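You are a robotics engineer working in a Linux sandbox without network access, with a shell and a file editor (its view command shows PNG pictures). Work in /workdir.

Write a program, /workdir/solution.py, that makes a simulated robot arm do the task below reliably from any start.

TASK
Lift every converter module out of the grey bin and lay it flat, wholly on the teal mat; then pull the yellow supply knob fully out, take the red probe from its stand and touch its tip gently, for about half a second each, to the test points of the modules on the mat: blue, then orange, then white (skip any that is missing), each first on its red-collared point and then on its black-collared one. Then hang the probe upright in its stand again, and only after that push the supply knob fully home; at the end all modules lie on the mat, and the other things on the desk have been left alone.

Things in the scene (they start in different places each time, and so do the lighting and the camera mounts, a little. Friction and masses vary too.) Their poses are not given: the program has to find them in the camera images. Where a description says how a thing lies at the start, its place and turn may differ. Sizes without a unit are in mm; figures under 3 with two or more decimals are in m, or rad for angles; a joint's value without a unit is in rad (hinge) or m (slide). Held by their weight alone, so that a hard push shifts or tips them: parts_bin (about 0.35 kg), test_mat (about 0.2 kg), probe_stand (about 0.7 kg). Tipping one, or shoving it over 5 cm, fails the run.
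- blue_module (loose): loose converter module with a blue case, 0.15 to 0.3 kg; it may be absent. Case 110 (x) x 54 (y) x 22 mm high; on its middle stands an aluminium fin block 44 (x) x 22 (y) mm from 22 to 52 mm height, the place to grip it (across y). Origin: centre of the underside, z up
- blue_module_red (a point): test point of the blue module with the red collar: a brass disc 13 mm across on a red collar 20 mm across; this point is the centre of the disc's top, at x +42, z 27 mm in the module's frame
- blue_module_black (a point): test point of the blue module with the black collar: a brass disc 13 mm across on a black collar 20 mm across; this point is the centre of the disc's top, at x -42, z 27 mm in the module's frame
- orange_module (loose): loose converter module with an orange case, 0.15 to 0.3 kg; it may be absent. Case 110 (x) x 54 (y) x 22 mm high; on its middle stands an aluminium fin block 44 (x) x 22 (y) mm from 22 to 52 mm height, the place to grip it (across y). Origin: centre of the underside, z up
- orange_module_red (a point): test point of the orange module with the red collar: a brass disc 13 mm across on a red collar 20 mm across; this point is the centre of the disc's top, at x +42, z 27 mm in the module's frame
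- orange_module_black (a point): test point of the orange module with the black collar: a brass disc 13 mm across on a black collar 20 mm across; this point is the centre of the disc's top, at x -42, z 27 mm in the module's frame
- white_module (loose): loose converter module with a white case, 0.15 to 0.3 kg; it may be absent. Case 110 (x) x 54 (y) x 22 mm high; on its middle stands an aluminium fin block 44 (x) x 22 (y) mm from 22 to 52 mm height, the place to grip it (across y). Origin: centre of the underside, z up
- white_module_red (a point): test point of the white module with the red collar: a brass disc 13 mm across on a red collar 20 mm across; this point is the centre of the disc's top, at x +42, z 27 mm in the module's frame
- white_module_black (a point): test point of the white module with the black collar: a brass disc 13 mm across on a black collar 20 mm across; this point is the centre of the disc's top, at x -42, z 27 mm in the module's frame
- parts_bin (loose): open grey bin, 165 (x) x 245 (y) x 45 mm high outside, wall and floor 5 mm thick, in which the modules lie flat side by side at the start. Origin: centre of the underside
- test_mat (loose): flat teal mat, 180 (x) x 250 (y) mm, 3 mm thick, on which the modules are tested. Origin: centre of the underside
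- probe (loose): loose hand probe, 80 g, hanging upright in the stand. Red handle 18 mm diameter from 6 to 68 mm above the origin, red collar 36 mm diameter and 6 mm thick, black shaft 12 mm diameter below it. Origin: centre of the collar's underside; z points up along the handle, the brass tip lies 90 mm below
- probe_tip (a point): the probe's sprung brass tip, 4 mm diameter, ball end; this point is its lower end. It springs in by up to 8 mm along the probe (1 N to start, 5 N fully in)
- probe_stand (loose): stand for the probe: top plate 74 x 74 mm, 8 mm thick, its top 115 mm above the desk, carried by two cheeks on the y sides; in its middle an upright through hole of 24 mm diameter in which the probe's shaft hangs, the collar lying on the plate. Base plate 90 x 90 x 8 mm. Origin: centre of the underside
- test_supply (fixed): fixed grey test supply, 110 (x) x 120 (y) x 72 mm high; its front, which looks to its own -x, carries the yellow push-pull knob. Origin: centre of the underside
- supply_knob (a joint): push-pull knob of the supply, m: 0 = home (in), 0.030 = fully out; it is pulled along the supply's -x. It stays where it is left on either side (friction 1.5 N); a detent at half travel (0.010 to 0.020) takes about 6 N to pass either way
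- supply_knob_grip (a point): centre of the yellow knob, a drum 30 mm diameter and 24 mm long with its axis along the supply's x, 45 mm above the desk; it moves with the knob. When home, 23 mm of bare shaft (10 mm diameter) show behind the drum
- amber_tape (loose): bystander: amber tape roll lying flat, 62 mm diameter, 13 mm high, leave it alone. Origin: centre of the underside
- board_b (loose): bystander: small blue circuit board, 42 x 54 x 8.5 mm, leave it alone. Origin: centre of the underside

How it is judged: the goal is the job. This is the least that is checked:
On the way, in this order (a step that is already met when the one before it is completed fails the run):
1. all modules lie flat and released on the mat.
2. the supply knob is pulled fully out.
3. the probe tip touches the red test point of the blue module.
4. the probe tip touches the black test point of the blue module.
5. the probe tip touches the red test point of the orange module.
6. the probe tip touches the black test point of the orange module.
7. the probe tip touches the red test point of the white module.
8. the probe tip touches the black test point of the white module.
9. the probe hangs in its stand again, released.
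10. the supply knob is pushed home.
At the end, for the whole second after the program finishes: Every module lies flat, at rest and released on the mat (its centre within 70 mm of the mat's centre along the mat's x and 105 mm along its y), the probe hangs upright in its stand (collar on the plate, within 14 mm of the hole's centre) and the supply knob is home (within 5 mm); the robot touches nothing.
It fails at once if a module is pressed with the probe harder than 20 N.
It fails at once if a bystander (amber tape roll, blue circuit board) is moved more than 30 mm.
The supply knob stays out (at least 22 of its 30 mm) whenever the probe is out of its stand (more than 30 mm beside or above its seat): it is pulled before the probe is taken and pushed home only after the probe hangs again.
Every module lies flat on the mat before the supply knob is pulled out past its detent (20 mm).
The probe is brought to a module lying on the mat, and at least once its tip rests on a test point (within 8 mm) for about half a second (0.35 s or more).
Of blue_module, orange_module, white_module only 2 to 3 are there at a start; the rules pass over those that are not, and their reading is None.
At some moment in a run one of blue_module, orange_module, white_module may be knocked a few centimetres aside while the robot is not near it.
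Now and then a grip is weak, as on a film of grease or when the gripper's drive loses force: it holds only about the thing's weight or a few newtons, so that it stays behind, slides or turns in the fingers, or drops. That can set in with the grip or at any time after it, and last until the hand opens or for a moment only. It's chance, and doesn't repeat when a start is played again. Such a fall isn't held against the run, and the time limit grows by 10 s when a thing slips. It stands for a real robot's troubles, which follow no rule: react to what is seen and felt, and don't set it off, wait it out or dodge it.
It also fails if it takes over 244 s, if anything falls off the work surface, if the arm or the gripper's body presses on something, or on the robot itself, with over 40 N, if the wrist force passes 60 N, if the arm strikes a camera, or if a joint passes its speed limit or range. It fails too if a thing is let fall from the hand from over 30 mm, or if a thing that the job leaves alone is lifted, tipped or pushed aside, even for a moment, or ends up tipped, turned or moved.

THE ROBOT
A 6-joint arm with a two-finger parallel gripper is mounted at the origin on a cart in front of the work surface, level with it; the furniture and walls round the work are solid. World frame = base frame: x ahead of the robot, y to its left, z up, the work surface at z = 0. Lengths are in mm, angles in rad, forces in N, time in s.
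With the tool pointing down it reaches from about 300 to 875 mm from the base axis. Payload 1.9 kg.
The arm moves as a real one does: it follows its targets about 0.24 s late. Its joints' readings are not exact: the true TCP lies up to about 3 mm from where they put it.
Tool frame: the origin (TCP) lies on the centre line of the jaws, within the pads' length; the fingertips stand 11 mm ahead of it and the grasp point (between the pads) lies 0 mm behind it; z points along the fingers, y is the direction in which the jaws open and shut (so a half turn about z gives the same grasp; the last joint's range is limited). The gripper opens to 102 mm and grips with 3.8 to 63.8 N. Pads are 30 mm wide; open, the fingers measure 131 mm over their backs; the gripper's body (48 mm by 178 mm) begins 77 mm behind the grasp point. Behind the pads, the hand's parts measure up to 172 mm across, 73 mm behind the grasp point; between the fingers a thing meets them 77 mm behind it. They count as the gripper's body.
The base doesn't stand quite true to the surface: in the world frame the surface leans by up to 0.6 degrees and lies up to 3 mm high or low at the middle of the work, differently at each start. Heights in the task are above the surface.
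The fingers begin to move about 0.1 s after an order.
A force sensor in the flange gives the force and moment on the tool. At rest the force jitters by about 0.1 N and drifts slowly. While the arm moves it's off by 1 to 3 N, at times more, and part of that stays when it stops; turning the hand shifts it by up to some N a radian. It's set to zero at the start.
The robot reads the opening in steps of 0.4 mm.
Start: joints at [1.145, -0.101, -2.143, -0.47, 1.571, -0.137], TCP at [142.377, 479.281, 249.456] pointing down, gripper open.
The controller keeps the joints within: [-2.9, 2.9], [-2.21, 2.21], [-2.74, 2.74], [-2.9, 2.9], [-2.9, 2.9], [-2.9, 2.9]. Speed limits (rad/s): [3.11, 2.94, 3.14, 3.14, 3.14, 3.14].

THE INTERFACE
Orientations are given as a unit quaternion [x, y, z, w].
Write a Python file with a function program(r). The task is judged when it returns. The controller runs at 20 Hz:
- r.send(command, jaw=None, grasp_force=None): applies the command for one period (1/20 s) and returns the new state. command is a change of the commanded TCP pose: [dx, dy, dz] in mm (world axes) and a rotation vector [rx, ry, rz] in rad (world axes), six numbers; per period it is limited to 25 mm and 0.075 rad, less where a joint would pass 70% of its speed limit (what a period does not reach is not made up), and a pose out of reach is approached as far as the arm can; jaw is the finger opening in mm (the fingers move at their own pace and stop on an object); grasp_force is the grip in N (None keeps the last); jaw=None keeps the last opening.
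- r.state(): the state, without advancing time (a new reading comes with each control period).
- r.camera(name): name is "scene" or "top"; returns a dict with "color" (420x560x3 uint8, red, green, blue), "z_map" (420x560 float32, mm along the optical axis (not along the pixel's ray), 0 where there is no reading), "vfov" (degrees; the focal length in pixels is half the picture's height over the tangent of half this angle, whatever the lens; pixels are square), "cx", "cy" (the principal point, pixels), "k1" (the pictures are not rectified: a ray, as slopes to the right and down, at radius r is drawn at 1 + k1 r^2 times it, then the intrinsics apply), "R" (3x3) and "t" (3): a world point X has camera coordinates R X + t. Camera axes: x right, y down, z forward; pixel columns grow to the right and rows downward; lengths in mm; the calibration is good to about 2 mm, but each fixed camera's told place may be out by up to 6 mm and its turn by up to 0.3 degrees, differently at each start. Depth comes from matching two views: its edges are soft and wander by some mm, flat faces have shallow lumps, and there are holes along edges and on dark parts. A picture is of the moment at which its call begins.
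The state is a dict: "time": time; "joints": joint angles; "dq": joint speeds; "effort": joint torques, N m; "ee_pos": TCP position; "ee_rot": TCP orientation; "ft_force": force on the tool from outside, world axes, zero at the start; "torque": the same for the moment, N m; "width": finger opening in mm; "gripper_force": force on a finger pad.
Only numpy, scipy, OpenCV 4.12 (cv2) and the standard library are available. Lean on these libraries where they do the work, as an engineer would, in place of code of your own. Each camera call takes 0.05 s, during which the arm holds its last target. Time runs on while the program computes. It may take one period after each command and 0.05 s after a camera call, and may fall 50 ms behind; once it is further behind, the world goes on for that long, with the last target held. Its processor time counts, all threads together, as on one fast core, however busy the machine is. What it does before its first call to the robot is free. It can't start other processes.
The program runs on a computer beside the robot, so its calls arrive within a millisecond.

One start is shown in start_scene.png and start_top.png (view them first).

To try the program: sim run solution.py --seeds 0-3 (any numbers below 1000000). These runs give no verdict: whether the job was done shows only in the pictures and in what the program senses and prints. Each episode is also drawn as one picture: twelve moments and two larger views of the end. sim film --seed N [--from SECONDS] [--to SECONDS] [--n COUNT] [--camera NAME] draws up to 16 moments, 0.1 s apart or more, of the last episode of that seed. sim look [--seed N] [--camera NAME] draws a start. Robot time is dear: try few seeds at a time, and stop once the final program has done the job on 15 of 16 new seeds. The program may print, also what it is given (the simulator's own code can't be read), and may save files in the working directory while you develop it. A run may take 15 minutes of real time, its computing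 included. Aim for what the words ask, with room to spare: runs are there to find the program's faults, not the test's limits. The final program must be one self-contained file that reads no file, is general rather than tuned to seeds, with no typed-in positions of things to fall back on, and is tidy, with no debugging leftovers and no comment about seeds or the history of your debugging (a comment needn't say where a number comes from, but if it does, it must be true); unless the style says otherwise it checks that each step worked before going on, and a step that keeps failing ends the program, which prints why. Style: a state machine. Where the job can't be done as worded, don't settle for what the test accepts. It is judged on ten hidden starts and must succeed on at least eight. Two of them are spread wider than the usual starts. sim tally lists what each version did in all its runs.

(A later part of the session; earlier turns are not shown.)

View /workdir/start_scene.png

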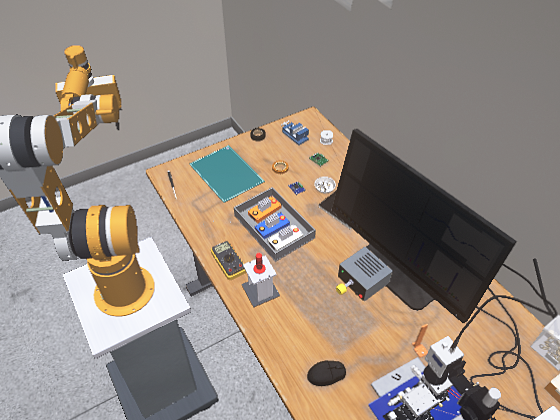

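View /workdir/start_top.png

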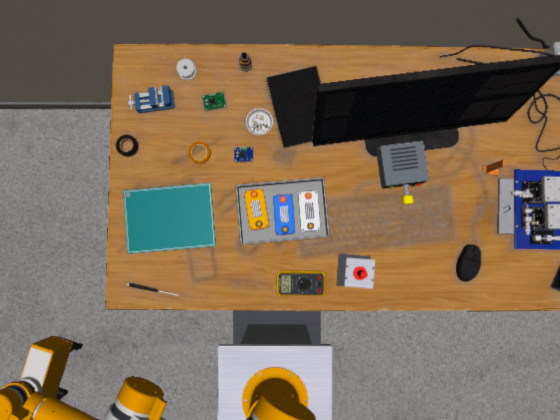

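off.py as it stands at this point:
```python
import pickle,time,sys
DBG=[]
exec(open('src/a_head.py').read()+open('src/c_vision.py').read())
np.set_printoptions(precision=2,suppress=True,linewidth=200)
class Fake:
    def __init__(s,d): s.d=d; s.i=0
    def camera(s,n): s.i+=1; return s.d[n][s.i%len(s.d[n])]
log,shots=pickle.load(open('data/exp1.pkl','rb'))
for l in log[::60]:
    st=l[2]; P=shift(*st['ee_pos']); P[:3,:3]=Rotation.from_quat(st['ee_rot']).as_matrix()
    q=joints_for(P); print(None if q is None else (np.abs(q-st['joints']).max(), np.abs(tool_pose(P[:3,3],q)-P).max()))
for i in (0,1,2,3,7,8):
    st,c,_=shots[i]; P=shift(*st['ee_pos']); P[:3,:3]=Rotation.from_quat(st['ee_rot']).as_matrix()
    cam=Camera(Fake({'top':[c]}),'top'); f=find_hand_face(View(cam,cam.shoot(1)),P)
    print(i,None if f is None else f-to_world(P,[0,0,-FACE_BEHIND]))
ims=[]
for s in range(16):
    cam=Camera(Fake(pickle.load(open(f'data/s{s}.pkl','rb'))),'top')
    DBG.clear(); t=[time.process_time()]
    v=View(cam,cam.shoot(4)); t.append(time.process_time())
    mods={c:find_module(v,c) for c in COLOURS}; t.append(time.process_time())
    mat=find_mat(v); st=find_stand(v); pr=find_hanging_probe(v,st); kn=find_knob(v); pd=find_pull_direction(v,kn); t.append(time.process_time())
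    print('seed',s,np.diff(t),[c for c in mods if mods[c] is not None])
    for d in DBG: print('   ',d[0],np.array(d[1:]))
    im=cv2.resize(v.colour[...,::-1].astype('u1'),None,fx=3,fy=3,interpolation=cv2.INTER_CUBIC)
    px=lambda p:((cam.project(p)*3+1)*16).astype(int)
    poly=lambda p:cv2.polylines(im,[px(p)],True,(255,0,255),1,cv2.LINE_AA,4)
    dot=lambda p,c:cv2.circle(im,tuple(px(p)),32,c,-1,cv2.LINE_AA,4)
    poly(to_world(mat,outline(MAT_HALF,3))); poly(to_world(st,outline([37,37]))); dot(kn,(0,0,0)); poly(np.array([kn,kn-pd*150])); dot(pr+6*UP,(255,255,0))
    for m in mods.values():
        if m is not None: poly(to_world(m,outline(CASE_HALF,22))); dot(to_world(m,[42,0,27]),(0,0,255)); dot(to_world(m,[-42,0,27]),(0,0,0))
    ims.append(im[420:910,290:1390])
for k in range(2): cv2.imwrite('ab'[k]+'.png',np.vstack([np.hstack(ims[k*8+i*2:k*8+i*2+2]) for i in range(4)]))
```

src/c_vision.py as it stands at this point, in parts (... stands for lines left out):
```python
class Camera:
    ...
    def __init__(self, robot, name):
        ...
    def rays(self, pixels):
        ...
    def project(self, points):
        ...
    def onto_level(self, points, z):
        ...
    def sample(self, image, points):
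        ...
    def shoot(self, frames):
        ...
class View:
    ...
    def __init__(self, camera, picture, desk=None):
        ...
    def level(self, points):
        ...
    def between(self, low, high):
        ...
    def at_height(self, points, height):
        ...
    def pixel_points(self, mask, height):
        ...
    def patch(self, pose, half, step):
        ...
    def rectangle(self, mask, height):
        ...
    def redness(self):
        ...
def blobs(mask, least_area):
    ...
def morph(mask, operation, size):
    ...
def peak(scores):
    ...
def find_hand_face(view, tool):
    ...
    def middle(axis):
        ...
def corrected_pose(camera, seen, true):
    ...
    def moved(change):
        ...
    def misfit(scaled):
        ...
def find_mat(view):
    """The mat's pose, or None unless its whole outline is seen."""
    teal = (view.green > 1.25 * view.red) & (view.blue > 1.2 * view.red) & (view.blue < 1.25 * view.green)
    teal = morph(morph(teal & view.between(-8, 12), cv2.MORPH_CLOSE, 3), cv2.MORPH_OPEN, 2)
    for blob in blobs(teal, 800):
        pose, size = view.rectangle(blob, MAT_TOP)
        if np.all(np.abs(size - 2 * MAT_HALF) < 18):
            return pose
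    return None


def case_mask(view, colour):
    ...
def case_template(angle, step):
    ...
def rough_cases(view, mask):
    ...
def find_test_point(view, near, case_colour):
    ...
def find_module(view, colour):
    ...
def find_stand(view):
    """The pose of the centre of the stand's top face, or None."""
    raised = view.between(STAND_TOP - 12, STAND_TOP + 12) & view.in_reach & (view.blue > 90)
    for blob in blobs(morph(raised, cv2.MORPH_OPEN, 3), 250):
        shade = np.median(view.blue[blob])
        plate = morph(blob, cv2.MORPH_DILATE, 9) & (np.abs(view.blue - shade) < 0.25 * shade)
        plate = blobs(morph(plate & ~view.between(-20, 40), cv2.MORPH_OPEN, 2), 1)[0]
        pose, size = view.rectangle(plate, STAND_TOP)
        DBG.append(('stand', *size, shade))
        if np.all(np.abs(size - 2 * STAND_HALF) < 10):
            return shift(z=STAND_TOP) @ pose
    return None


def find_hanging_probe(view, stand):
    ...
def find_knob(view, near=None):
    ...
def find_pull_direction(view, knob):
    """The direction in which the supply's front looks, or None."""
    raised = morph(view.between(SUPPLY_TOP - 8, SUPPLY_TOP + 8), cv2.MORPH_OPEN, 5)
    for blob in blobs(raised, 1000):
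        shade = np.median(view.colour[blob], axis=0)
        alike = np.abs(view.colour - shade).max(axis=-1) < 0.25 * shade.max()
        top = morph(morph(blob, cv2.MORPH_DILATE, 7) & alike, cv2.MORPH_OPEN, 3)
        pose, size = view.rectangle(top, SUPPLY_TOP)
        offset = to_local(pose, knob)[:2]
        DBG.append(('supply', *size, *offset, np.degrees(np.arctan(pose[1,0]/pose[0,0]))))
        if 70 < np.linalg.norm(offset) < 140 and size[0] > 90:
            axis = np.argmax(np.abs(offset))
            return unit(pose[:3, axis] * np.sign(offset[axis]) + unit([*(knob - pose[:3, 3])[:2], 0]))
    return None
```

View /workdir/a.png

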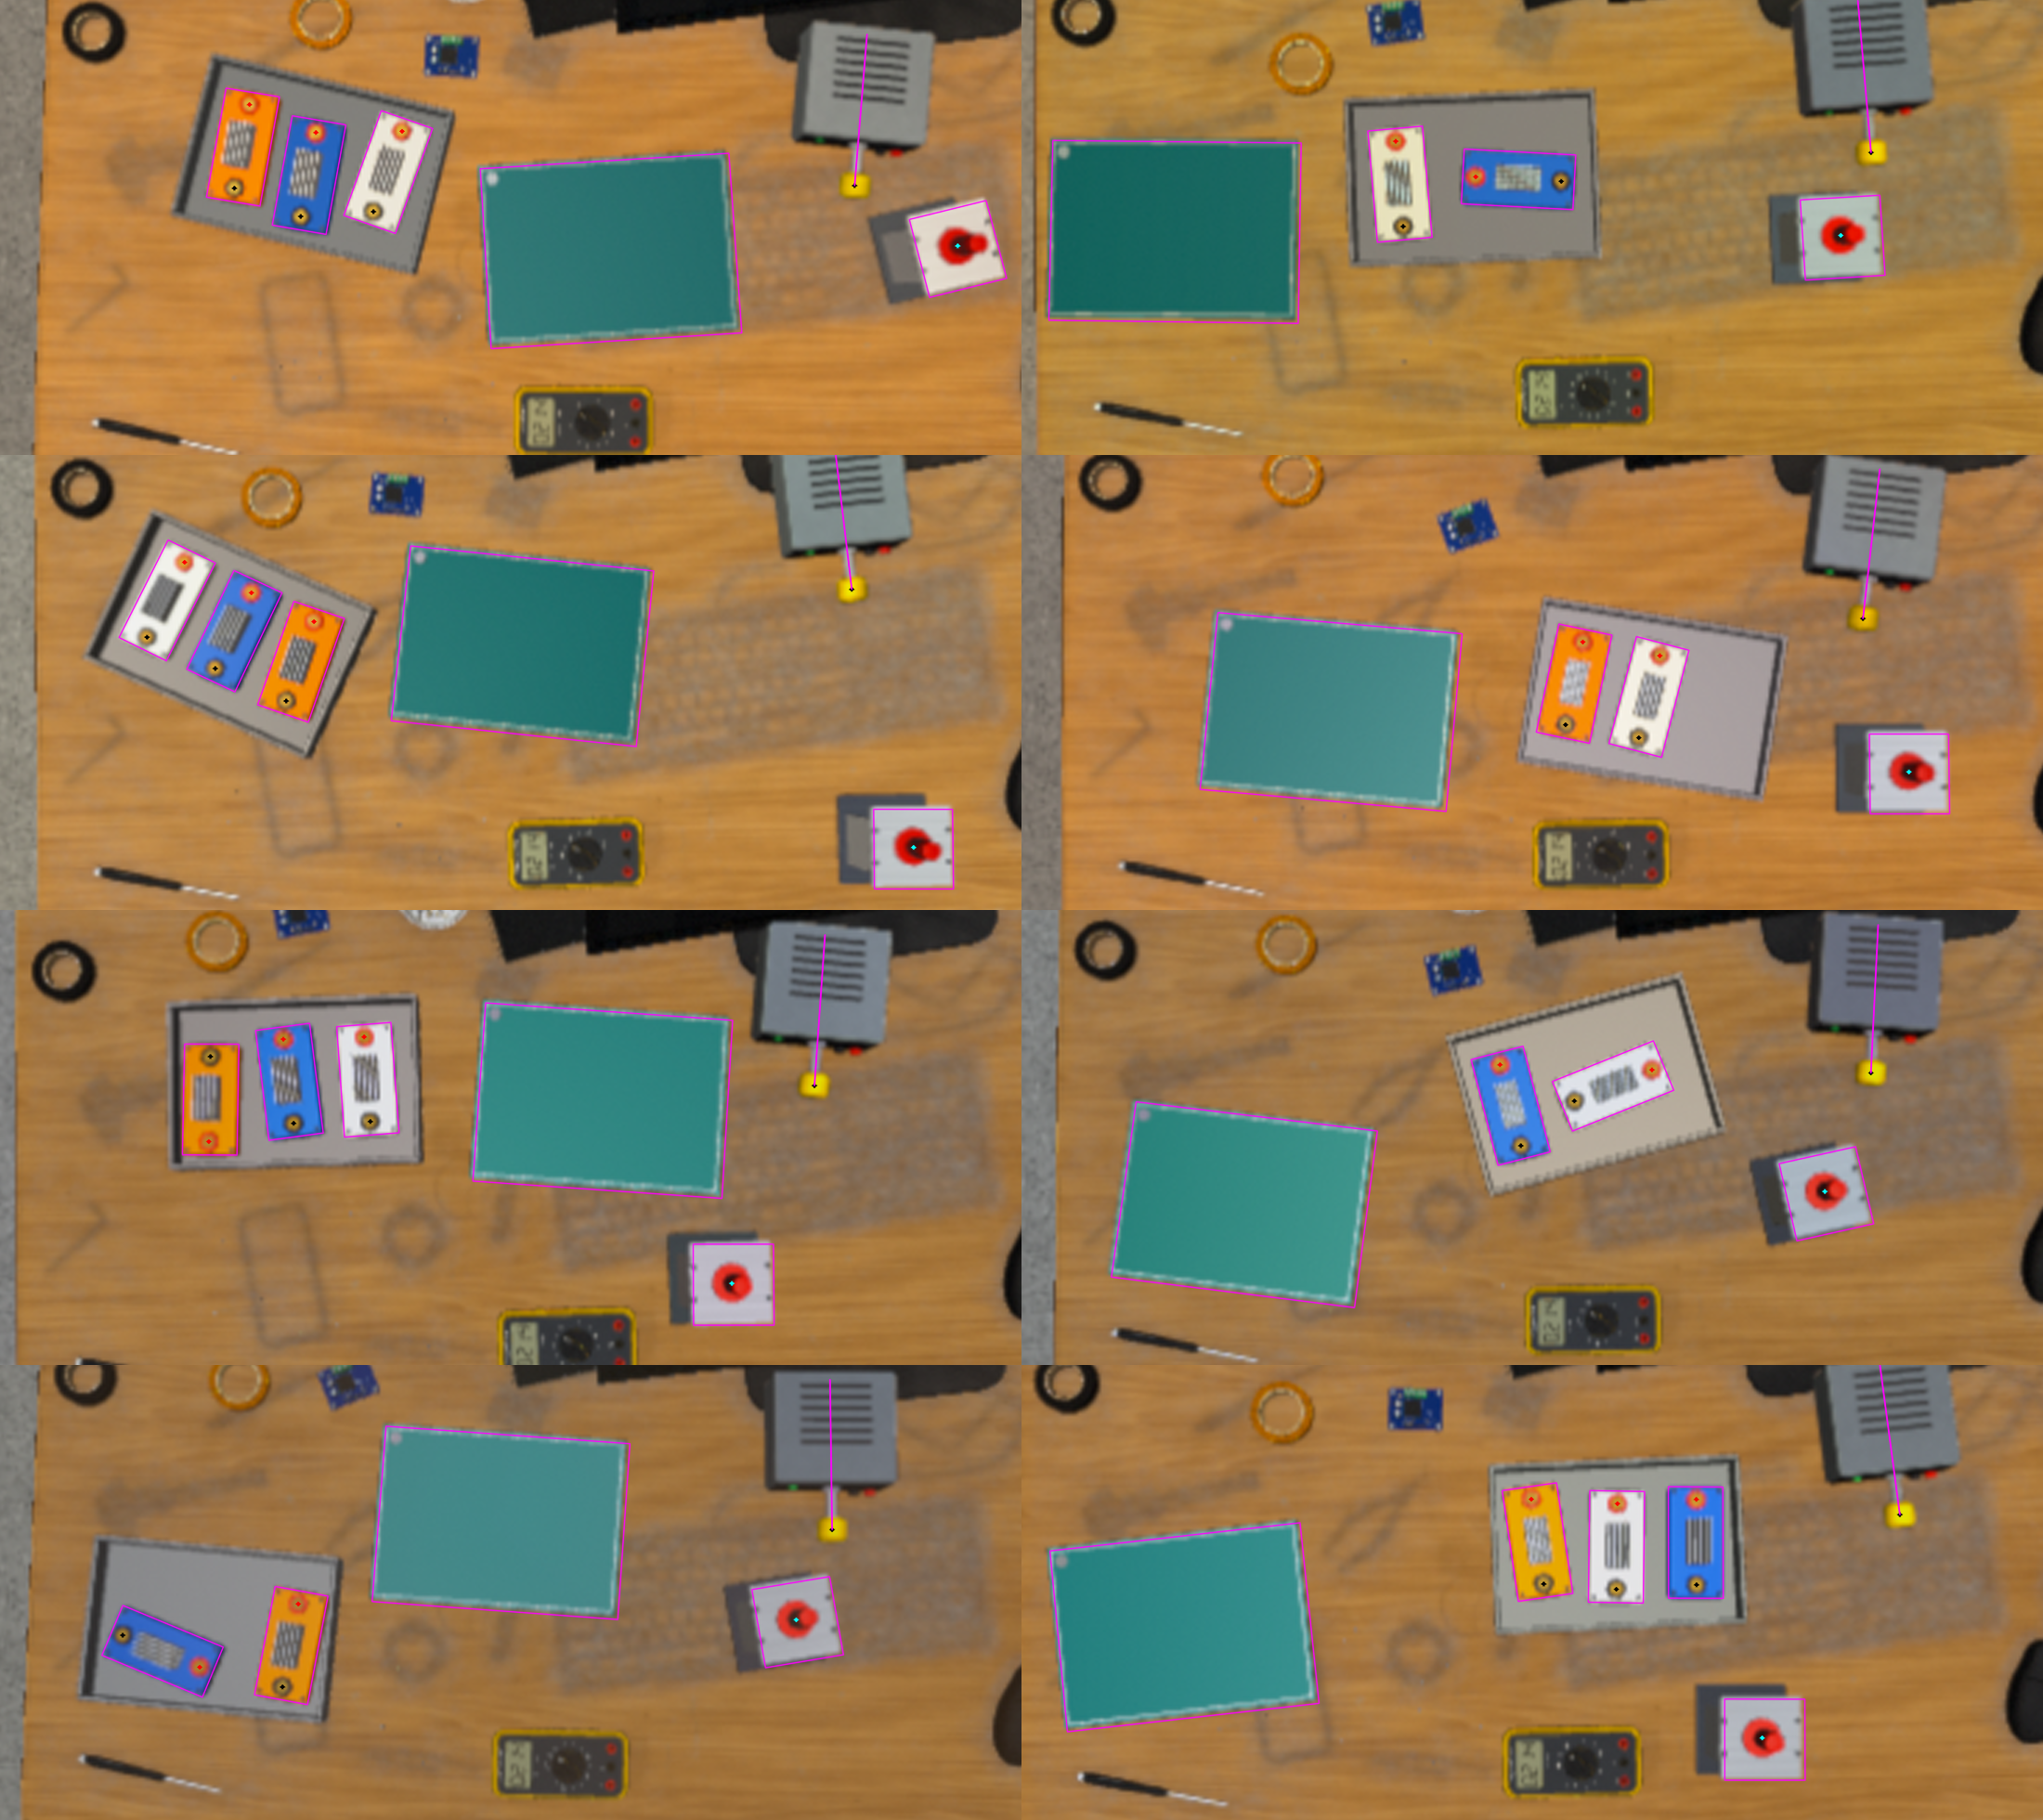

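```bash
cd /workdir; python3 - <<'E'
t=open('src/c_vision.py').read()
t=t.replace("cv2.MORPH_CLOSE, 3), cv2.MORPH_OPEN, 2)","cv2.MORPH_CLOSE, 3), cv2.MORPH_OPEN, 3)").replace("40), cv2.MORPH_OPEN, 2)","40), cv2.MORPH_OPEN, 3)")
t=t.replace("top = morph(morph(blob, cv2.MORPH_DILATE, 7) & alike, cv2.MORPH_OPEN, 3)","top = morph(morph(blob, cv2.MORPH_DILATE, 7) & alike, cv2.MORPH_CLOSE, 5)\n        top = morph(top, cv2.MORPH_OPEN, 7)")
t+='''
def find_held_probe(camera, colour, tool, hold):
    return hold


def find_lying_probe(view):
    return None

'''
open('src/c_vision.py','w').write(t)
E
cat > src/b_arm.py <<'E'

# ---------------------------------------------------------------- motion

class Arm:
    """Smooth and force-guarded moves of the commanded tool pose."""

    def __init__(self, robot):
        self.robot = robot
        self.state = robot.state()
        self.target = self.pose

    @property
    def pose(self):
        pose = shift(*self.state["ee_pos"])
        pose[:3, :3] = Rotation.from_quat(self.state["ee_rot"]).as_matrix()
        return pose

    @property
    def force(self):
        return np.asarray(self.state["ft_force"])

    @property
    def width(self):
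        return self.state["width"]

    def send(self, target, jaw=None, grip=None):
        """Run one period towards the target, within the controller's limits per period."""
        step, spin = target[:3, 3] - self.target[:3, 3], rotation_between(self.target, target)
        share = 1 / max(1.0, np.linalg.norm(step) / 24.5, np.linalg.norm(spin) / 0.074)
        self.state = self.robot.send(np.append(step, spin) * share, jaw, grip)
        self.target = shift(*step * share) @ self.target
        self.target[:3, :3] = Rotation.from_rotvec(spin * share).as_matrix() @ self.target[:3, :3]

    def hold(self, seconds):
        """Stay put; return the mean force."""
        forces = []
        for _ in range(round(seconds / PERIOD)):
            self.send(self.target)
            forces.append(self.force)
        return np.mean(forces, axis=0)

    def settle(self, within=0.5):
        """Wait until the free hand is at its target, making up for any command that was cut short."""
        goal = self.target
        for _ in range(3):
            for _ in range(24):
                self.send(self.target)
                if distance(self.pose, goal) < within and np.linalg.norm(rotation_between(self.pose, goal)) < 0.006:
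                    return
            self.target = self.pose
            self.move(goal)
        raise JobFailed("the arm does not reach its target")

    def move(self, goal, speed=380.0, stop=None):
        """Ease along a line that bends round the base. Return False if stop() ended the move."""
        start, first, last = self.target, joints_for(self.target), joints_for(goal)
        if first is None or last is None:
            raise JobFailed(f"the pose at {goal[:3, 3].round()} is out of reach")
        least_radius = min(np.hypot(*start[:2, 3]), np.hypot(*goal[:2, 3]), 420.0)
        turning = np.linalg.norm(rotation_between(start, goal)) > 1e-3

        def along(share):
            origin = start[:3, 3] + share * (goal[:3, 3] - start[:3, 3])
            origin[:2] *= max(1.0, least_radius / np.hypot(*origin[:2]))
            if turning:
                return tool_pose(origin, first + share * (last - first))
            return frame(origin, goal[:3, 0], goal[:3, 2])

        samples = [along(share) for share in np.linspace(0, 1, 9)]
        joints = [joints_for(pose) for pose in samples]
        if any(q is None for q in joints):
            raise JobFailed(f"the way to {goal[:3, 3].round()} leaves the arm's reach")
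        slowest = max(max(distance(a, b) / speed, np.linalg.norm(rotation_between(a, b)) / 1.3)
                      for a, b in zip(samples, samples[1:]))
        slowest = max(slowest, np.abs(np.diff(joints, axis=0)).max() / 1.6)
        seconds = max(1.5 * 8 * slowest, np.sqrt(6 * distance(start, goal) / 1500))
        for time in np.linspace(0, 1, int(seconds / PERIOD) + 2)[1:]:
            self.send(along(time * time * (3 - 2 * time)))
            if stop and stop():
                self.brake()
                return False
        return True

    def brake(self):
        """Take back the part of the command that the lagging arm has not yet followed."""
        here = self.pose
        while distance(self.target, here) > 0.01 or np.linalg.norm(rotation_between(self.target, here)) > 1e-4:
            self.send(here)

    def travel(self, goal, floor, stop=None):
        """Go to the goal, crossing over with the TCP no lower than floor."""
        for waypoint in (at_height(self.target, max(floor, self.target[2, 3])),
                         at_height(goal, max(floor, goal[2, 3])), goal):
            moved = distance(self.target, waypoint) + 100 * np.linalg.norm(rotation_between(self.target, waypoint))
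            if moved > 0.1 and not self.move(waypoint, stop=stop):
                return False
        return True

    def feel(self, direction, legs, limit, rest=None):
        """Creep through (length, speed) legs. Stop and return True if the force changes by limit."""
        rest = self.hold(0.1) if rest is None else rest
        steps = []
        for length, speed in legs:
            count = int(np.ceil(max(length, 0) / (speed * PERIOD)))
            steps += [length / max(count, 1)] * count
        for step in steps + [0.0] * 6:
            self.send(shift(*direction * step) @ self.target)
            change = self.force - rest
            if -change @ direction > limit or np.linalg.norm(change) > limit + 5:
                self.brake()
                return True
        return False

    def yielded(self, rest, free_axis):
        """The target, given way a little to side forces that are not along free_axis."""
        side = self.force - rest
        side -= free_axis * (side @ free_axis)
        size = np.linalg.norm(side)
        return shift(*side / (size + 1e-9) * min(0.01 * max(size - 3, 0), 0.2)) @ self.target

    def set_jaws(self, opening, grip=None, target=None):
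        """Order an opening and wait until the fingers have stopped; target() may steer meanwhile."""
        widths = []
        while len(widths) < 5 or (np.ptp(widths[-3:]) > 0.3 and len(widths) < 50):
            self.send(target() if target else self.target, opening, grip)
            widths.append(self.width)
        return self.width

    def start_jaws(self, opening):
        self.send(self.target, opening)

E
cat > src/d_job.py <<'E'

# ---------------------------------------------------------------- the job

@dataclass
class Grip:
    """A way to hold a module: the tool's pose in the module's frame and the width held."""
    tool: np.ndarray
    width: float

    @property
    def opening(self):
        return self.width + 13


ACROSS_FINS = [Grip(shift(z=41) @ turn("y", lean) @ DOWN, FIN_WIDTH) for lean in (0, 0.25, -0.25)]
ALONG_FINS = [Grip(shift(z=45) @ turn("z", np.pi / 2) @ DOWN, FIN_LENGTH)]
SLOTS = {1: (0.0,), 2: (-38.0, 38.0), 3: (-66.0, 0.0, 66.0)}  # along the mat's y
PROBE_HOLD = np.linalg.inv(shift(z=COLLAR_TOP + 5 + FINGERTIP) @ DOWN)  # the probe in the tool frame
PROBE_OPENING, KNOB_OPENING = 42.0, 46.0
TRAVEL_HEIGHT, CARRY_HEIGHT = 240.0, 120.0  # of the TCP above the desk
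MOST_TRIES = 5


class Job:
    """Each state is a method that acts and returns the next state, or None when all is done."""

    def __init__(self, robot):
        self.robot = robot
        self.top, self.scene = Camera(robot, "top"), Camera(robot, "scene")
        self.arm = Arm(robot)
        self.tries = Counter()
        self.view = self.mat = self.stand = self.fixtures = None
        self.modules = {}       # colour -> pose
        self.untested = []
        self.subject = None     # the colour of the module being moved or tested
        self.slot = None        # where it is to go
        self.touched = None     # its pose when its two points were touched, until LOOK confirms them
        self.knob = self.knob_home = self.pull = None
        self.probe = None       # its origin while it hangs in the stand
        self.hold = None        # its pose in the tool frame while it is held
        self.regrip = False

    def run(self):
        state = self.survey
        while state:
            state = state()

    # ---- helpers

    def note(self, text):
        print(f"{self.arm.state['time']:6.1f} s  {text}")

    def attempt(self, step, most=MOST_TRIES):
        self.tries[step] += 1
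        if self.tries[step] > most:
            raise JobFailed(f"'{step}' still has not worked after {most} tries")
        self.note(step)

    def above_desk(self, pose, height):
        return at_height(pose, self.view.level(pose[:3, 3]) + height)

    def travel(self, goal, stop=None):
        return self.arm.travel(goal, self.above_desk(goal, TRAVEL_HEIGHT)[2, 3], stop)

    def rise(self):
        self.arm.move(self.above_desk(self.arm.target, TRAVEL_HEIGHT))

    def see(self, frames=4):
        self.view = View(self.top, self.top.shoot(frames), self.view.desk)

    def obstacles(self, with_stand=True):
        """Points on everything that is taller than the modules."""
        if not with_stand:
            return self.fixtures
        block = grid(span(STAND_HALF, 7.4), span(STAND_HALF, 7.4), np.arange(-STAND_TOP, 1, 11.5)).reshape(-1, 3)
        block = block[(np.abs(block[:, :2]).max(axis=1) > STAND_HALF - 1) | (block[:, 2] > -1)]
        rim = np.array([heading(angle) for angle in np.arange(12) * np.pi / 6])
        probe = [rim * (HANDLE_RADIUS + 3) + z * UP for z in np.linspace(COLLAR_TOP, HANDLE_TOP, 8)]
        parts = np.vstack([block, rim * (COLLAR_RADIUS + 3) + COLLAR_TOP * UP, *probe])
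        return np.vstack([self.fixtures, to_world(self.stand, parts)])

    def facing_out(self, x, y, height):
        """The pose pointing down at this place with the last joint in the middle of its range."""
        return self.above_desk(frame([x, y, 0], heading(np.arctan2(y, x) - 0.14)) @ DOWN, height)

    def lies_on_mat(self, module, margin=2.0):
        corners = to_local(self.mat, to_world(module, outline(CASE_HALF)))
        return np.all(np.abs(corners[:, :2]) < MAT_HALF - margin) and np.abs(corners[:, 2] - MAT_TOP).max() < 3

    def knob_travel(self):
        return (self.knob - self.knob_home) @ self.pull

    def probe_lost(self):
        return self.arm.width < HANDLE_RADIUS

    # ---- states: getting to know the scene

    def survey(self):
        """Find everything with the told calibration, and keep the picture for the corrected one."""
        self.attempt("survey the desk", 3)
        picture = self.top.shoot(8)
        if not self.take_stock(View(self.top, picture)):
            return self.survey
        return lambda: self.calibrate(picture)

    def take_stock(self, view):
        self.view = view
        self.mat, self.stand, self.knob = find_mat(view), find_stand(view), find_knob(view)
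        self.modules = {colour: pose for colour in COLOURS if (pose := find_module(view, colour)) is not None}
        self.pull = None if self.knob is None else find_pull_direction(view, self.knob)
        missing = [name for name, found in (("mat", self.mat), ("stand", self.stand), ("supply", self.pull))
                   if found is None] + ["modules"] * (len(self.modules) < 2)
        if missing:
            self.note("not found: " + ", ".join(missing))
            return False
        self.knob_home, self.untested = self.knob, list(self.modules)
        tall = view.between(FIN_TOP + 12, 600) & (np.abs(view.points[..., 2] - view.level(view.points) - view.height) < 15)
        points = view.points[::2, ::2][tall[::2, ::2]].astype(float)
        robot = np.minimum(hand_distances(self.arm.pose, self.arm.width, points),
                           link_distances(self.arm.pose, self.arm.state["joints"], points)) < 60
        radius = np.hypot(*points[:, :2].T)
        on_stand = np.hypot(*to_local(self.stand, points)[:, :2].T) < 80
        self.fixtures = points[~robot & ~on_stand & (radius > 250) & (radius < REACH + 100)]
        return True

    def calibrate(self, picture):
        """Correct the top camera's pose by showing it the hand where the work will be done."""
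        self.attempt("calibrate the camera against the hand", 2)
        bin_middle = np.mean([module[:3, 3] for module in self.modules.values()], axis=0)
        places = sorted([self.mat[:3, 3], bin_middle, (self.stand[:3, 3] + self.knob) / 2], key=lambda p: -p[1])
        obstacles, seen, true = self.obstacles(), [], []
        self.arm.start_jaws(ACROSS_FINS[0].opening)
        for x, y, _ in places:
            options = [self.facing_out(x, y, height) for height in (CARRY_HEIGHT, TRAVEL_HEIGHT)]
            self.travel(first_clear(options, lambda pose: clearance([pose], 40, obstacles), 30, 10, "be seen"))
            self.arm.settle()
            self.see(3)
            face = find_hand_face(self.view, self.arm.pose)
            if face is not None:
                seen.append(face)
                true.append(to_world(self.arm.pose, [0, 0, -FACE_BEHIND]))
        if len(seen) < 2:
            return lambda: self.calibrate(picture)
        old = self.top.pose
        self.top.pose = corrected_pose(self.top, np.array(seen), np.array(true))
        print('DBG cal', (np.array(seen) - true).round(1).tolist(), (to_world(self.top.pose, to_local(old, seen)) - true).round(1).tolist())
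        correction = self.top.pose @ np.linalg.inv(old)
        self.view = View(self.top, picture)
        self.fixtures = to_world(correction, self.fixtures)
        self.mat, self.stand = find_mat(self.view), find_stand(self.view)
        self.knob = self.knob_home = find_knob(self.view)
        return self.look

    # ---- states: looking and deciding

    def lookout(self):
        """The nearest pose from which the arm hides nothing that matters from the top camera."""
        watched = [to_world(self.mat, outline(MAT_HALF)), self.mat[:3, 3]]
        watched += [to_world(module, outline(CASE_HALF + 15, CASE_TOP)) for module in self.modules.values()]
        if self.hold is None:
            watched += [to_world(self.stand, outline([STAND_HALF] * 2)), self.knob_home + KNOB_TRAVEL * self.pull]
        watched = np.vstack(watched)
        sight = np.vstack([self.top.onto_level(watched, z) for z in range(200, 700, 30)])
        obstacles = self.obstacles()
        places = [radius * heading(angle) for radius in (400, 470, 540) for angle in np.arange(-1.3, 1.4, 0.1)]
        options = [self.facing_out(x, y, TRAVEL_HEIGHT) for x, y, _ in places]
        if self.hold is not None:
            options = [self.showing_probe(pose) for pose in options if self.well_over_desk(pose)]
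        options.sort(key=lambda pose: distance(pose, self.arm.target))

        def room(pose):
            unhidden = clearance([pose], 40, sight)
            return unhidden if unhidden < 0 else min(unhidden, clearance([pose], 40, obstacles) - 20)

        return first_clear(options, room, 12, -20, "get out of the camera's way")

    def well_over_desk(self, pose):
        ring = to_world(self.above_desk(pose, 0), [[150 * heading(angle) for angle in np.arange(8) * np.pi / 4]])
        return np.all(self.top.sample(self.desk_map, ring) > 0.5)

    def showing_probe(self, pose):
        """The pose turned so that the scene camera sees the probe past the fingers."""
        sight = self.scene.pose[:3, 3] - pose[:3, 3]
        angle = np.arctan2(sight[1], sight[0]) + np.pi / 4
        return easier_half_turn(frame(pose[:3, 3], heading(angle)) @ DOWN)

    def look(self):
        """See how things stand, and so whether the last action worked."""
        if self.hold is not None and self.probe_lost():
            self.note("the probe has slipped out of the fingers")
            self.hold = None
        self.travel(self.lookout())
        self.arm.settle(2.0 if self.hold is None else 0.7)
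        self.see()
        mat = find_mat(self.view)
        if mat is not None and distance(mat, self.mat) > 5:
            self.mat = mat
        for colour in self.modules:
            module = find_module(self.view, colour)
            if module is None:
                self.attempt(f"look again for the {colour} module", 3)
                return self.look
            self.modules[colour] = module
        if self.hold is None:
            stand, knob = find_stand(self.view), find_knob(self.view, self.knob_home)
            if stand is None or knob is None:
                self.attempt("look again for the stand and the knob", 3)
                return self.look
            self.stand, self.knob, self.probe = stand, knob, find_hanging_probe(self.view, stand)
        else:
            self.check_hold()
        self.confirm_test()
        print('DBG look', {c: to_local(self.mat, m[:3, 3]).round(1).tolist() for c, m in self.modules.items()}, 'knob %.1f' % self.knob_travel(), None if self.probe is None else (self.probe - self.stand[:3, 3]).round(1))
        return self.decide

    def check_hold(self):
        colour, _ = self.scene.shoot(2)
        self.hold = find_held_probe(self.scene, colour, self.arm.pose, self.hold)

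    def confirm_test(self):
        """Count the last test only if its module and the probe are still where they were taken to be."""
        if self.touched is None:
            return
        points = [[POINT_X, 0, POINT_TOP], [-POINT_X, 0, POINT_TOP]]
        moved = np.linalg.norm(to_world(self.touched, points) - to_world(self.modules[self.subject], points), axis=1)
        if moved.max() < 3 and not self.regrip:
            self.untested.remove(self.subject)
        else:
            self.note(f"the test of the {self.subject} module is in doubt")
        self.touched = None

    def decide(self):
        """Choose the next action. Modules are only moved with the probe hung up and the supply off."""
        astray = [colour for colour, module in self.modules.items() if not self.lies_on_mat(module)]
        testable = self.untested and not set(astray) & set(self.untested)
        if self.hold is not None:
            return self.test_module if testable and not self.regrip else self.hang_probe
        if self.probe is None:
            return self.retrieve_probe
        if testable and self.knob_travel() > KNOB_TRAVEL - 3:
            return self.take_probe
        if self.untested and not astray:
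            return self.pull_knob
        if self.knob_travel() > 2.5:
            return self.push_knob
        if astray:
            self.subject, self.slot = self.next_move(astray)
            return self.move_module
        self.note("done")
        return None

    # ---- states: the modules

    def next_move(self, astray):
        """The module to move next and its slot: the nearest module goes to the farthest free slot."""
        slots = [self.mat @ shift(0, y, MAT_TOP) for y in SLOTS[len(self.modules)]]
        body = grid(span(CASE_HALF[0], 11), span(CASE_HALF[1], 9), [0.0]).reshape(-1, 3)

        def blockers(slot):
            return {colour for colour, module in self.modules.items()
                    if np.all(np.abs(to_local(slot, to_world(module, body))[:, :2]) < CASE_HALF + 5, axis=1).any()}

        def off_slot(colour):
            return min(distance(self.modules[colour], slot) for slot in slots)

        astray = sorted(astray, key=lambda colour: (-round(self.modules[colour][2, 3] / 15),
                                                    distance(self.modules[colour], self.mat)))
        in_the_way = sorted(set(self.modules) - set(astray), key=off_slot, reverse=True)
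        for colour in astray + in_the_way:
            free = [slot for slot in slots if blockers(slot) <= {colour}]
            if free:
                choose = max if colour in astray else min
                return colour, choose(free, key=lambda slot: distance(slot, self.modules[colour]))
        raise JobFailed("there is no free place on the mat")

    def move_module(self):
        """Grip the module by its fin block and lift it."""
        self.attempt(f"move the {self.subject} module to the mat")
        module, obstacles = self.modules[self.subject], self.obstacles()

        def plans():
            for grip in ACROSS_FINS + ALONG_FINS:
                pick = easier_half_turn(module @ grip.tool)
                held = np.linalg.inv(module) @ pick
                yield grip, pick, min((self.slot @ held, self.slot @ HALF_TURN @ held),
                                      key=lambda place: np.linalg.norm(rotation_between(pick, place)))

        grip, pick, place = first_clear(
            plans(), lambda plan: clearance([shift(z=z) @ pose for pose in plan[1:] for z in (0, 50)],
                                            plan[0].opening, obstacles),
            10, 3, f"move the {self.subject} module")
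        self.arm.start_jaws(grip.opening)
        self.travel(pick @ shift(z=-32))
        self.arm.settle()
        if self.arm.feel(pick[:3, 2], [(32, 25)], 7):
            self.note("the fingers met something on the way down")
        elif abs(self.arm.set_jaws(0, 35) - grip.width) < 3:
            return lambda: self.carry_module(grip, place)
        else:
            self.note("the fingers did not close on the fin block")
        return lambda: self.let_go(grip.opening)

    def carry_module(self, grip, place):
        def lost():
            return self.arm.width < grip.width - 8

        over = self.above_desk(place, CARRY_HEIGHT)
        floor = max(over[2, 3], self.arm.target[2, 3] + 50)
        if self.arm.travel(shift(z=28) @ place, floor, lost):
            self.arm.settle(1.0)
        if lost():
            self.note(f"the {self.subject} module has slipped out of the fingers")
            return self.look
        landed = self.arm.feel(-UP, [(22, 22), (14, 9)], 5)
        print('DBG place', landed, round(self.arm.pose[2, 3] - place[2, 3], 1), self.arm.force.round(1), self.arm.width)
        if not landed and not lost():
            raise JobFailed("the module does not meet the mat where it should")
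        return lambda: self.let_go(grip.opening)

    def let_go(self, opening):
        self.arm.set_jaws(opening)
        self.arm.move(self.arm.target @ shift(z=-35), 150)
        return self.look

    # ---- states: the knob

    def pull_knob(self):
        self.attempt("pull the knob out")
        return self.slide_knob(KNOB_TRAVEL)

    def push_knob(self):
        self.attempt("push the knob home")
        return self.slide_knob(0.0)

    def slide_knob(self, goal):
        """Grip the drum, leaning the hand away from whatever is near, and slide it to its stop."""
        obstacles, stroke = self.obstacles(), goal - self.knob_travel()
        direction = self.pull * np.sign(stroke)
        drum = frame(self.knob_home + self.pull * self.knob_travel(), self.pull)
        stances = sorted(product((0, -4, -8), np.radians([0, 8, 16, 24]), np.radians([0, 10, -10, 20, -20, 30, -30])),
                         key=lambda stance: -stance[0] / 30 + stance[1] + abs(stance[2]))
        grips = (easier_half_turn(drum @ shift(x=x, z=2) @ turn("x", roll) @ turn("y", -lean) @ DOWN)
                 for x, lean, roll in stances)

        def room(pose):
            ends = (pose, shift(*self.pull * stroke) @ pose)
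            return clearance([end @ shift(z=-z) for z in (0, 35, 70, 110) for end in ends], KNOB_OPENING, obstacles)

        grip = first_clear(grips, room, 9, 1, "grip the knob")
        print('DBG knob grip', to_local(drum, grip[:3, 3]).round(1), (grip[:3, 2] @ drum[:3, :3]).round(2), room(grip))
        self.arm.start_jaws(KNOB_OPENING)
        self.travel(grip @ shift(z=-110))
        self.arm.move(grip @ shift(z=-32), 150)
        self.arm.settle()
        if self.arm.feel(grip[:3, 2], [(32, 25)], 7):
            self.note("the fingers met something on the way to the knob")
        else:
            rest = self.arm.hold(0.15)
            width = self.arm.set_jaws(0, 20, lambda: self.arm.yielded(rest, direction))
            print('DBG knob width', width, (self.arm.force - rest).round(1))
            if abs(width - KNOB_DIAMETER) > 4:
                self.note("the fingers did not close on the knob")
            elif goal == 0 or self.modules_still_on_mat():
                self.slide_to_stop(direction, abs(stroke), rest)
        self.arm.set_jaws(KNOB_OPENING)
        self.arm.move(self.arm.target @ shift(z=-110), 200)
        return self.look

    def modules_still_on_mat(self):
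        self.see(3)
        seen = [find_module(self.view, colour) for colour in self.modules]
        return all(module is None or self.lies_on_mat(module, 0) for module in seen)

    def slide_to_stop(self, direction, stroke, rest):
        start = self.arm.target[:3, 3]
        while (ordered := (self.arm.target[:3, 3] - start) @ direction) < stroke + 6:
            speed = 18 if ordered < stroke - 4 else 6
            self.arm.send(shift(*direction * speed * PERIOD) @ self.arm.yielded(rest, direction))
            gone, resistance = (self.arm.pose[:3, 3] - start) @ direction, (rest - self.arm.force) @ direction
            if resistance > (9 if gone > stroke - 5 else 22) or self.arm.width < KNOB_DIAMETER / 2:
                break
        self.arm.brake()
        print('DBG slide', round(gone, 1), round(stroke, 1), (self.arm.force - rest).round(1))

    # ---- states: the probe

    def hanging_grips(self, origin):
        """Tool poses that hold the probe from above with its origin here, the easiest first."""
        outward = np.arctan2(origin[1], origin[0])
        return [frame(origin, heading(outward + angle)) @ np.linalg.inv(PROBE_HOLD)
                for angle in np.radians([0, 30, -30, 60, -60, 90])]

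    def take_probe(self):
        self.attempt("take the probe", 6)
        obstacles = self.obstacles(with_stand=False)
        grip = first_clear(self.hanging_grips(self.probe), lambda pose: clearance([pose], PROBE_OPENING, obstacles),
                           15, 3, "take the probe")
        self.arm.start_jaws(PROBE_OPENING)
        self.travel(grip @ shift(z=-65))
        self.arm.settle()
        if self.arm.feel(-UP, [(15, 25), (38, 60), (12, 20)], 7):
            self.note("the fingers met something on the way to the probe")
        else:
            self.arm.settle()
            if abs(self.arm.set_jaws(0, 30) - 2 * HANDLE_RADIUS) < 3:
                self.hold, self.probe, self.regrip = PROBE_HOLD, None, False
                self.arm.move(self.above_desk(self.arm.target, TRAVEL_HEIGHT + 5), 120)
                self.arm.settle(3.0)
                return self.look
            self.note("the fingers did not close on the probe")
        return lambda: self.let_go(PROBE_OPENING)

    def test_module(self):
        """Touch the red and then the black point of the next module."""
        self.subject = self.untested[0]
        self.attempt(f"test the {self.subject} module")
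        module, obstacles = self.modules[self.subject], self.obstacles()
        tip = to_world(self.hold, [0, 0, -PROBE_LENGTH])
        points = to_world(module, [[POINT_X, 0, POINT_TOP], [-POINT_X, 0, POINT_TOP]])
        turned = (easier_half_turn(shift(*points[0]) @ turn("z", angle) @ shift(*-self.arm.target[:3, 3]) @ self.arm.target)
                  for angle in np.radians([0, 45, -45, 90]))
        touches = first_clear(([shift(*point - points[0]) @ pose @ shift(*-tip) for point in points] for pose in turned),
                              lambda poses: clearance(poses, 2 * HANDLE_RADIUS, obstacles), 15, 3, "test a module")
        hover = FIN_TOP - POINT_TOP + 12
        if not self.travel(shift(z=hover + 45) @ touches[0], self.probe_lost):
            return self.look
        for touch in touches:
            self.arm.move(shift(z=hover) @ touch, 150)
            self.arm.settle()
            good = self.touch(touch, hover)
            self.arm.move(shift(z=hover) @ touch, 150)
            if not good:
                return self.look
        self.touched = module
        return self.look

    def touch(self, touch, hover):
        """Rest the sprung tip on the point below; True if it was felt at the disc's height."""
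        if self.arm.feel(-UP, [(hover - 7, 25)], 3.5):
            self.note("the tip met something above the test point")
            return False
        rest = self.arm.hold(0.25)
        felt = self.arm.feel(-UP, [(17, 7)], 1.8, rest)
        press = (self.arm.hold(0.5) - rest)[2]
        contact = self.arm.pose[2, 3] - touch[2, 3] + (press - SPRING_START) / SPRING_RATE
        print('DBG touch', felt, round(press, 2), round(self.arm.pose[2, 3] - touch[2, 3], 1), round(contact, 1))
        return felt

    def hang_probe(self):
        """Lower the probe, upright, into the hole until its collar meets the plate."""
        self.attempt("hang the probe in its stand", 6)
        obstacles, hole = self.obstacles(with_stand=False), self.stand[:3, 3]
        seats = [frame(hole, heading(angle)) @ np.linalg.inv(self.hold) for angle in np.arange(24) * np.pi / 12]
        seats = sorted((seat for seat in seats if joints_for(seat) is not None),
                       key=lambda seat: np.abs(joints_for(seat)[3:] - joints_for(self.arm.target)[3:]).sum())
        seat = first_clear(seats, lambda pose: clearance([pose, shift(z=110) @ pose], PROBE_OPENING, obstacles),
                           15, 3, "hang the probe")
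        above = shift(z=PROBE_LENGTH + 12) @ seat
        if not self.arm.travel(above, above[2, 3] + 12, self.probe_lost):
            return self.look
        self.arm.settle()
        self.arm.feel(-UP, [(32, 22), (PROBE_LENGTH - 30, 50), (18, 9)], 4.5)
        short = self.arm.pose[2, 3] - seat[2, 3]
        print('DBG hang', round(short, 1), self.arm.force.round(1))
        if short > 15 and not self.probe_lost():
            self.note("the probe did not go into the hole")
            self.arm.move(shift(z=12) @ above, 100)
            return self.look
        self.hold = None
        self.arm.set_jaws(PROBE_OPENING)
        self.arm.move(self.arm.target @ shift(z=-70), 150)
        return self.look

    def retrieve_probe(self):
        raise JobFailed("the probe is not in its stand")


def program(r):
    try:
        Job(r).run()
    except JobFailed as failure:
        print(f"Stopped: {failure}.")
E
sed -i 's/        self.knob_home, self.untested = self.knob, list(self.modules)/&\n        self.desk_map = ~morph(view.between(-2000, -150), cv2.MORPH_CLOSE, 7)/' src/d_job.py
cat > harness.py <<'E'

DBG=[]
import pickle, time as _t, traceback
_program=program
class _Rec:
    def __init__(s,r): s.r=r; s.log=[]; s.shots=[]; s.st=r.state()
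    def state(s): return s.r.state()
    def send(s,c,jaw=None,f=None):
        s.st=s.r.send(c,jaw,f); s.log.append((np.array(c),jaw,s.st)); return s.st
    def camera(s,n):
        c=s.r.camera(n); s.shots.append((n,s.st,c)); return c
def program(r):
    rec=_Rec(r); job=Job(rec); key='%.3f'%rec.shots[0][2]['t'][2]; print('KEY',key)
    if 'HOOK' in globals(): HOOK(job)
    try: job.run()
    except JobFailed as e: print('Stopped:',e)
    except Exception: print(traceback.format_exc()[-1200:])
    finally:
        pickle.dump(dict(log=rec.log,shots=rec.shots,top=job.top.pose,scene=job.scene.pose,desk=job.view.desk),open(f'runs/k{key}.pkl','wb'))
E
mkdir -p runs; cat > go.sh <<'E'
#!/bin/bash
# usage: go.sh seeds [hookfile]
cat src/a_head.py src/b_arm.py src/c_vision.py src/d_job.py harness.py $2 > dev.py
sim run dev.py --seeds $1 > last.log; cat last.log; cat last.log >> all.log
python3 - <<'P'
import re,os
for b in re.split(r'(?m)^(?=seed \d+:)',open('last.log').read()):
    m=re.match(r'seed (\d+):.*?KEY ([\d.]+)',b,re.S)
    if m and os.path.exists(f'runs/k{m[2]}.pkl'): os.rename(f'runs/k{m[2]}.pkl',f'runs/s{m[1]}.pkl')
P
E
chmod +x go.sh; OMP_NUM_THREADS=1 python3 off.py | grep -E 'probe|supply' | paste - -; time ./go.sh 3
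```

```text
    probe [ 0.95 -0.5  -0.5 ]	    supply [107.93 118.36  96.68  -0.89  -5.02]
    probe [0.95 1.   0.5 ]	    supply [107.76 117.49 -98.28  -0.28   3.09]
    probe [ 0.95 -0.5  -1.  ]	    supply [107.04 118.16 -96.42  -0.02   4.21]
    probe [ 0.93 -1.   -0.5 ]	    supply [107.75 117.56  96.8   -0.14  -8.23]
    probe [ 0.95 -1.    0.  ]	    supply [108.59 118.82  98.45   0.08  -6.59]
    probe [ 0.94 -1.    0.  ]	    supply [108.49 117.59  97.24   0.5   -5.29]
    probe [ 0.9 -1.   0. ]	    supply [104.12 118.19 -97.61   0.11   1.46]
    probe [ 0.96 -1.    1.  ]	    supply [110.88 118.35 -94.13  -0.72   5.7 ]
    probe [ 0.93 -1.5   0.5 ]	    supply [106.38 117.41  97.06   1.15  -3.81]
    probe [ 0.93 -1.    1.  ]	    supply [111.95 118.52  93.79   0.28 -12.39]
    probe [ 0.9 -1.   0.5]	    supply [106.44 117.63  96.25   0.49  -6.94]
    probe [0.94 0.   0.  ]	    supply [106.13 118.85  96.41   1.45  -1.76]
    probe [ 0.92 -1.   -0.5 ]	    supply [108.53 118.49 -94.63  -0.22   7.41]
    probe [ 0.91 -1.   -1.  ]	    supply [112.03 119.1   94.59  -0.59 -12.41]
    probe [ 0.94 -1.    0.  ]	    supply [106.62 118.08  96.04  -2.46  -2.26]
    probe [ 0.89 -0.5  -0.5 ]	    supply [109.35 117.15  94.1   -0.47  -3.68]
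seed 3: stopped at 116.23 s: the program stopped with an error, or used up its computing time (116.23 s, 0.18 s of it while the program computed)
  peaks (forces smoothed over 0.04 s; joint_speed as a share of its limit): {'wrist_N': 21.39, 'joint_speed': 0.45}
  printed:
    Traceback (most recent call last):
      File "/workdir/dev.py", line 1190, in program
        pickle.dump(dict(log=rec.log,shots=rec.shots,top=job.top.pose,scene=job.scene.pose,desk=job.view.desk),open(f'runs/k{key}.pkl','wb'))
        ~~~~~~~~~~~^^^^^^^^^^^^^^^^^^^^^^^^^^^^^^^^^^^^^^^^^^^^^^^^^^^^^^^^^^^^^^^^^^^^^^^^^^^^^^^^^^^^^^^^^^^^^^^^^^^^^^^^^^^^^^^^^^^^^^^^^^
    OSError: [Errno 27] File too large
    KEY 1392.875
       0.1 s  survey the desk
       0.1 s  calibrate the camera against the hand
    DBG cal [[1.1, -5.7, -0.7], [0.6, -5.6, 0.6], [0.4, -4.9, 1.4]] [[0.1, -0.2, -0.3], [-0.1, -0.1, 0.1], [-0.0, 0.2, 0.2]]
    DBG look {'orange': [-46.0, 245.3, 2.5], 'white': [-39.4, 320.5, 2.2]} knob 0.0 [-1.  -0.5  0. ]
      12.2 s  move the orange module to the mat
    DBG place True -1.8 [-1.1 -2.3  6.4] 21.835
    DBG look {'orange': [-1.6, -37.4, 3.1], 'white': [-39.3, 320.5, 2.2]} knob -0.1 [-1.  -0.5  0. ]
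      25.8 s  move the white module to the mat
    DBG place True -2.1 [-1.9 -2.1  7.9] 21.835
    DBG look {'orange': [1.6, -62.2, 3.2], 'white': [14.5, 11.1, 2.9]} knob -0.1 [-1.  -0.5  0. ]
      39.4 s  pull the knob out
    DBG knob grip [0. 0. 2.] [-0. -0. -1.] 23.998235478665258
    DBG knob width 29.775 [-0.3  2.8  1.9]
    DBG slide 28.3 30.1 [ 15.9  -1.7 -13. ]
    DBG look {'orange': [1.5, -62.2, 3.2], 'white': [14.5, 11.2, 2.9]} knob 27.9 [-1.  -0.5  0. ]
      51.7 s  take the probe
    DBG look {'orange': [1.2, -62.4, 3.2], 'white': [14.5, 11.2, 2.9]} knob 27.9 None
      59.4 s  test the orange module
    DBG touch True 1.69 -1.2 0.2
    DBG touch True 2.39 -3.3 -0.5
    DBG look {'orange': [1.4, -62.3, 3.2], 'white': [14.3, 11.2, 2.9]} knob 27.9 None
      79.4 s  test the white module
    DBG touch True 1.81 -0.2 1.4
    DBG touch True 1.83 -2.9 -1.3
    DBG look {'orange': [1.3, -62.3, 3.2], 'white': [14.2, 11.2, 2.9]} knob 27.9 None
      94.4 s  hang the probe in its stand
    DBG hang 0.1 [-2.7 -0.8  7.3]
    DBG look {'orange': [1.4, -62.3, 3.2], 'white': [14.2, 11.3, 2.9]} knob 27.9 [-0.5 -1.5  0. ]
     104.3 s  push the knob home
    DBG knob grip [0. 0. 2.] [-0. -0. -1.] 24.134839660600555
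    DBG knob width 29.775 [-0.5  2.6  2.3]
    DBG slide 30.1 27.9 [-15.7   6.3  10. ]
    DBG look {'orange': [1.4, -62.2, 3.2], 'white': [14.4, 11.3, 2.9]} knob -2.2 [-0.5 -2.   0. ]
     116.0 s  done
seed 3 drawn, picture: /workdir/pics/film_19_3.png
1 run

real	1m39.245s
user	0m0.064s
sys	0m0.021s
```

View /workdir/pics/film_19_3.png

```bash
cd /workdir; ls -la runs; wc -l dev.py src/*; sim film --seed 3 --from 58 --to 75 --n 6 --camera scene
```

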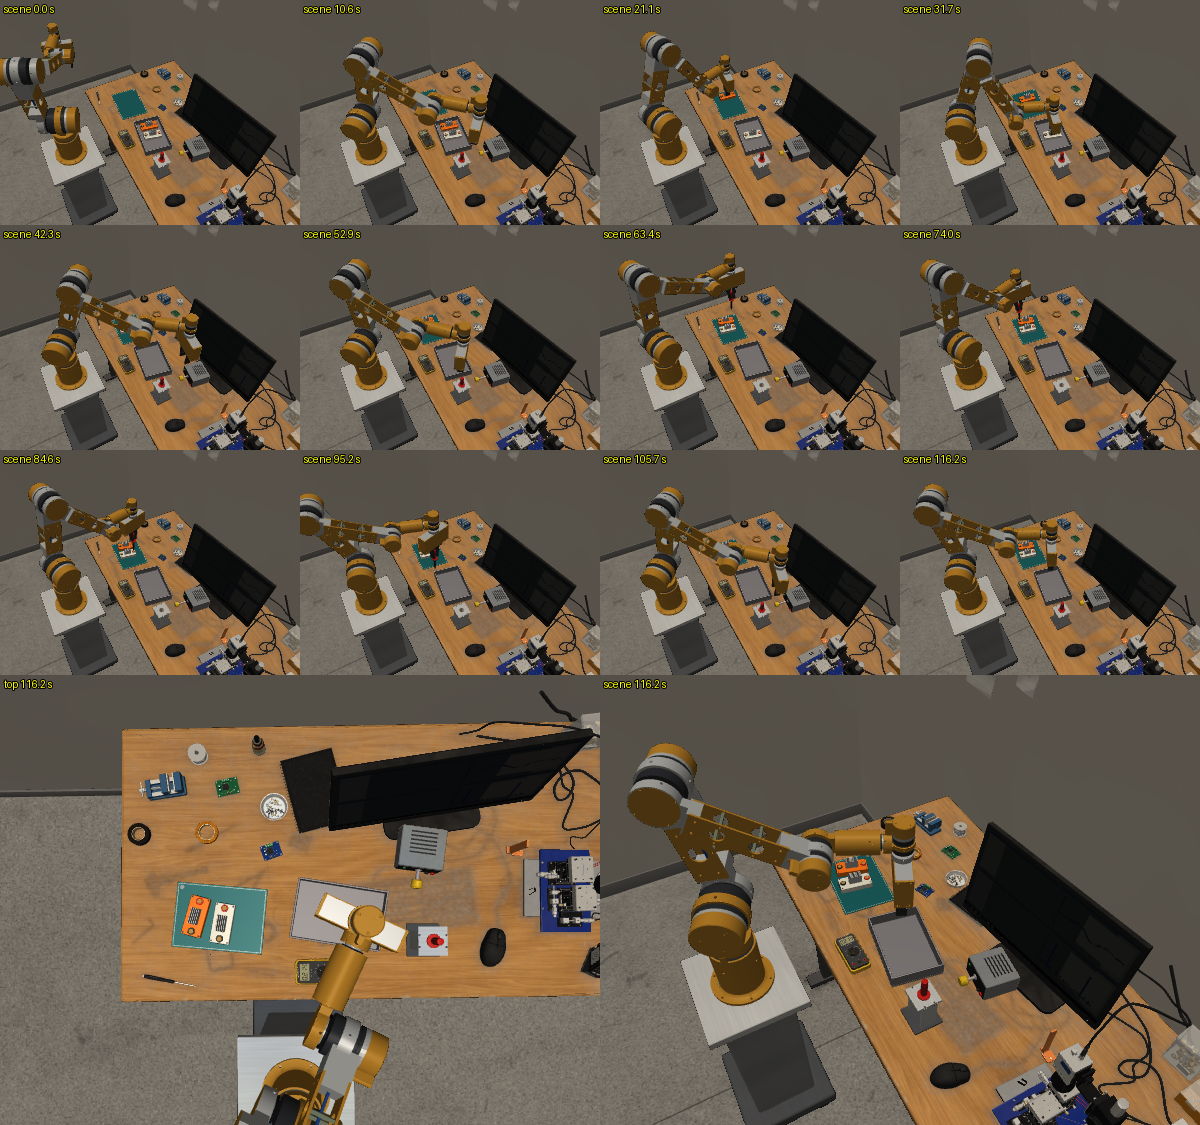

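```text
total 65544
drwxr-xr-x 2 agent agent     4096 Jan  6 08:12 .
drwxr-xr-x 6 agent agent     4096 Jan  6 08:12 ..
-rw-r--r-- 1 agent agent 67108864 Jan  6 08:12 s3.pkl
  1190 dev.py
   233 src/a_head.py
   131 src/b_arm.py
   324 src/c_vision.py
   483 src/d_job.py
  2361 total
picture: /workdir/pics/part_0_3.png
```

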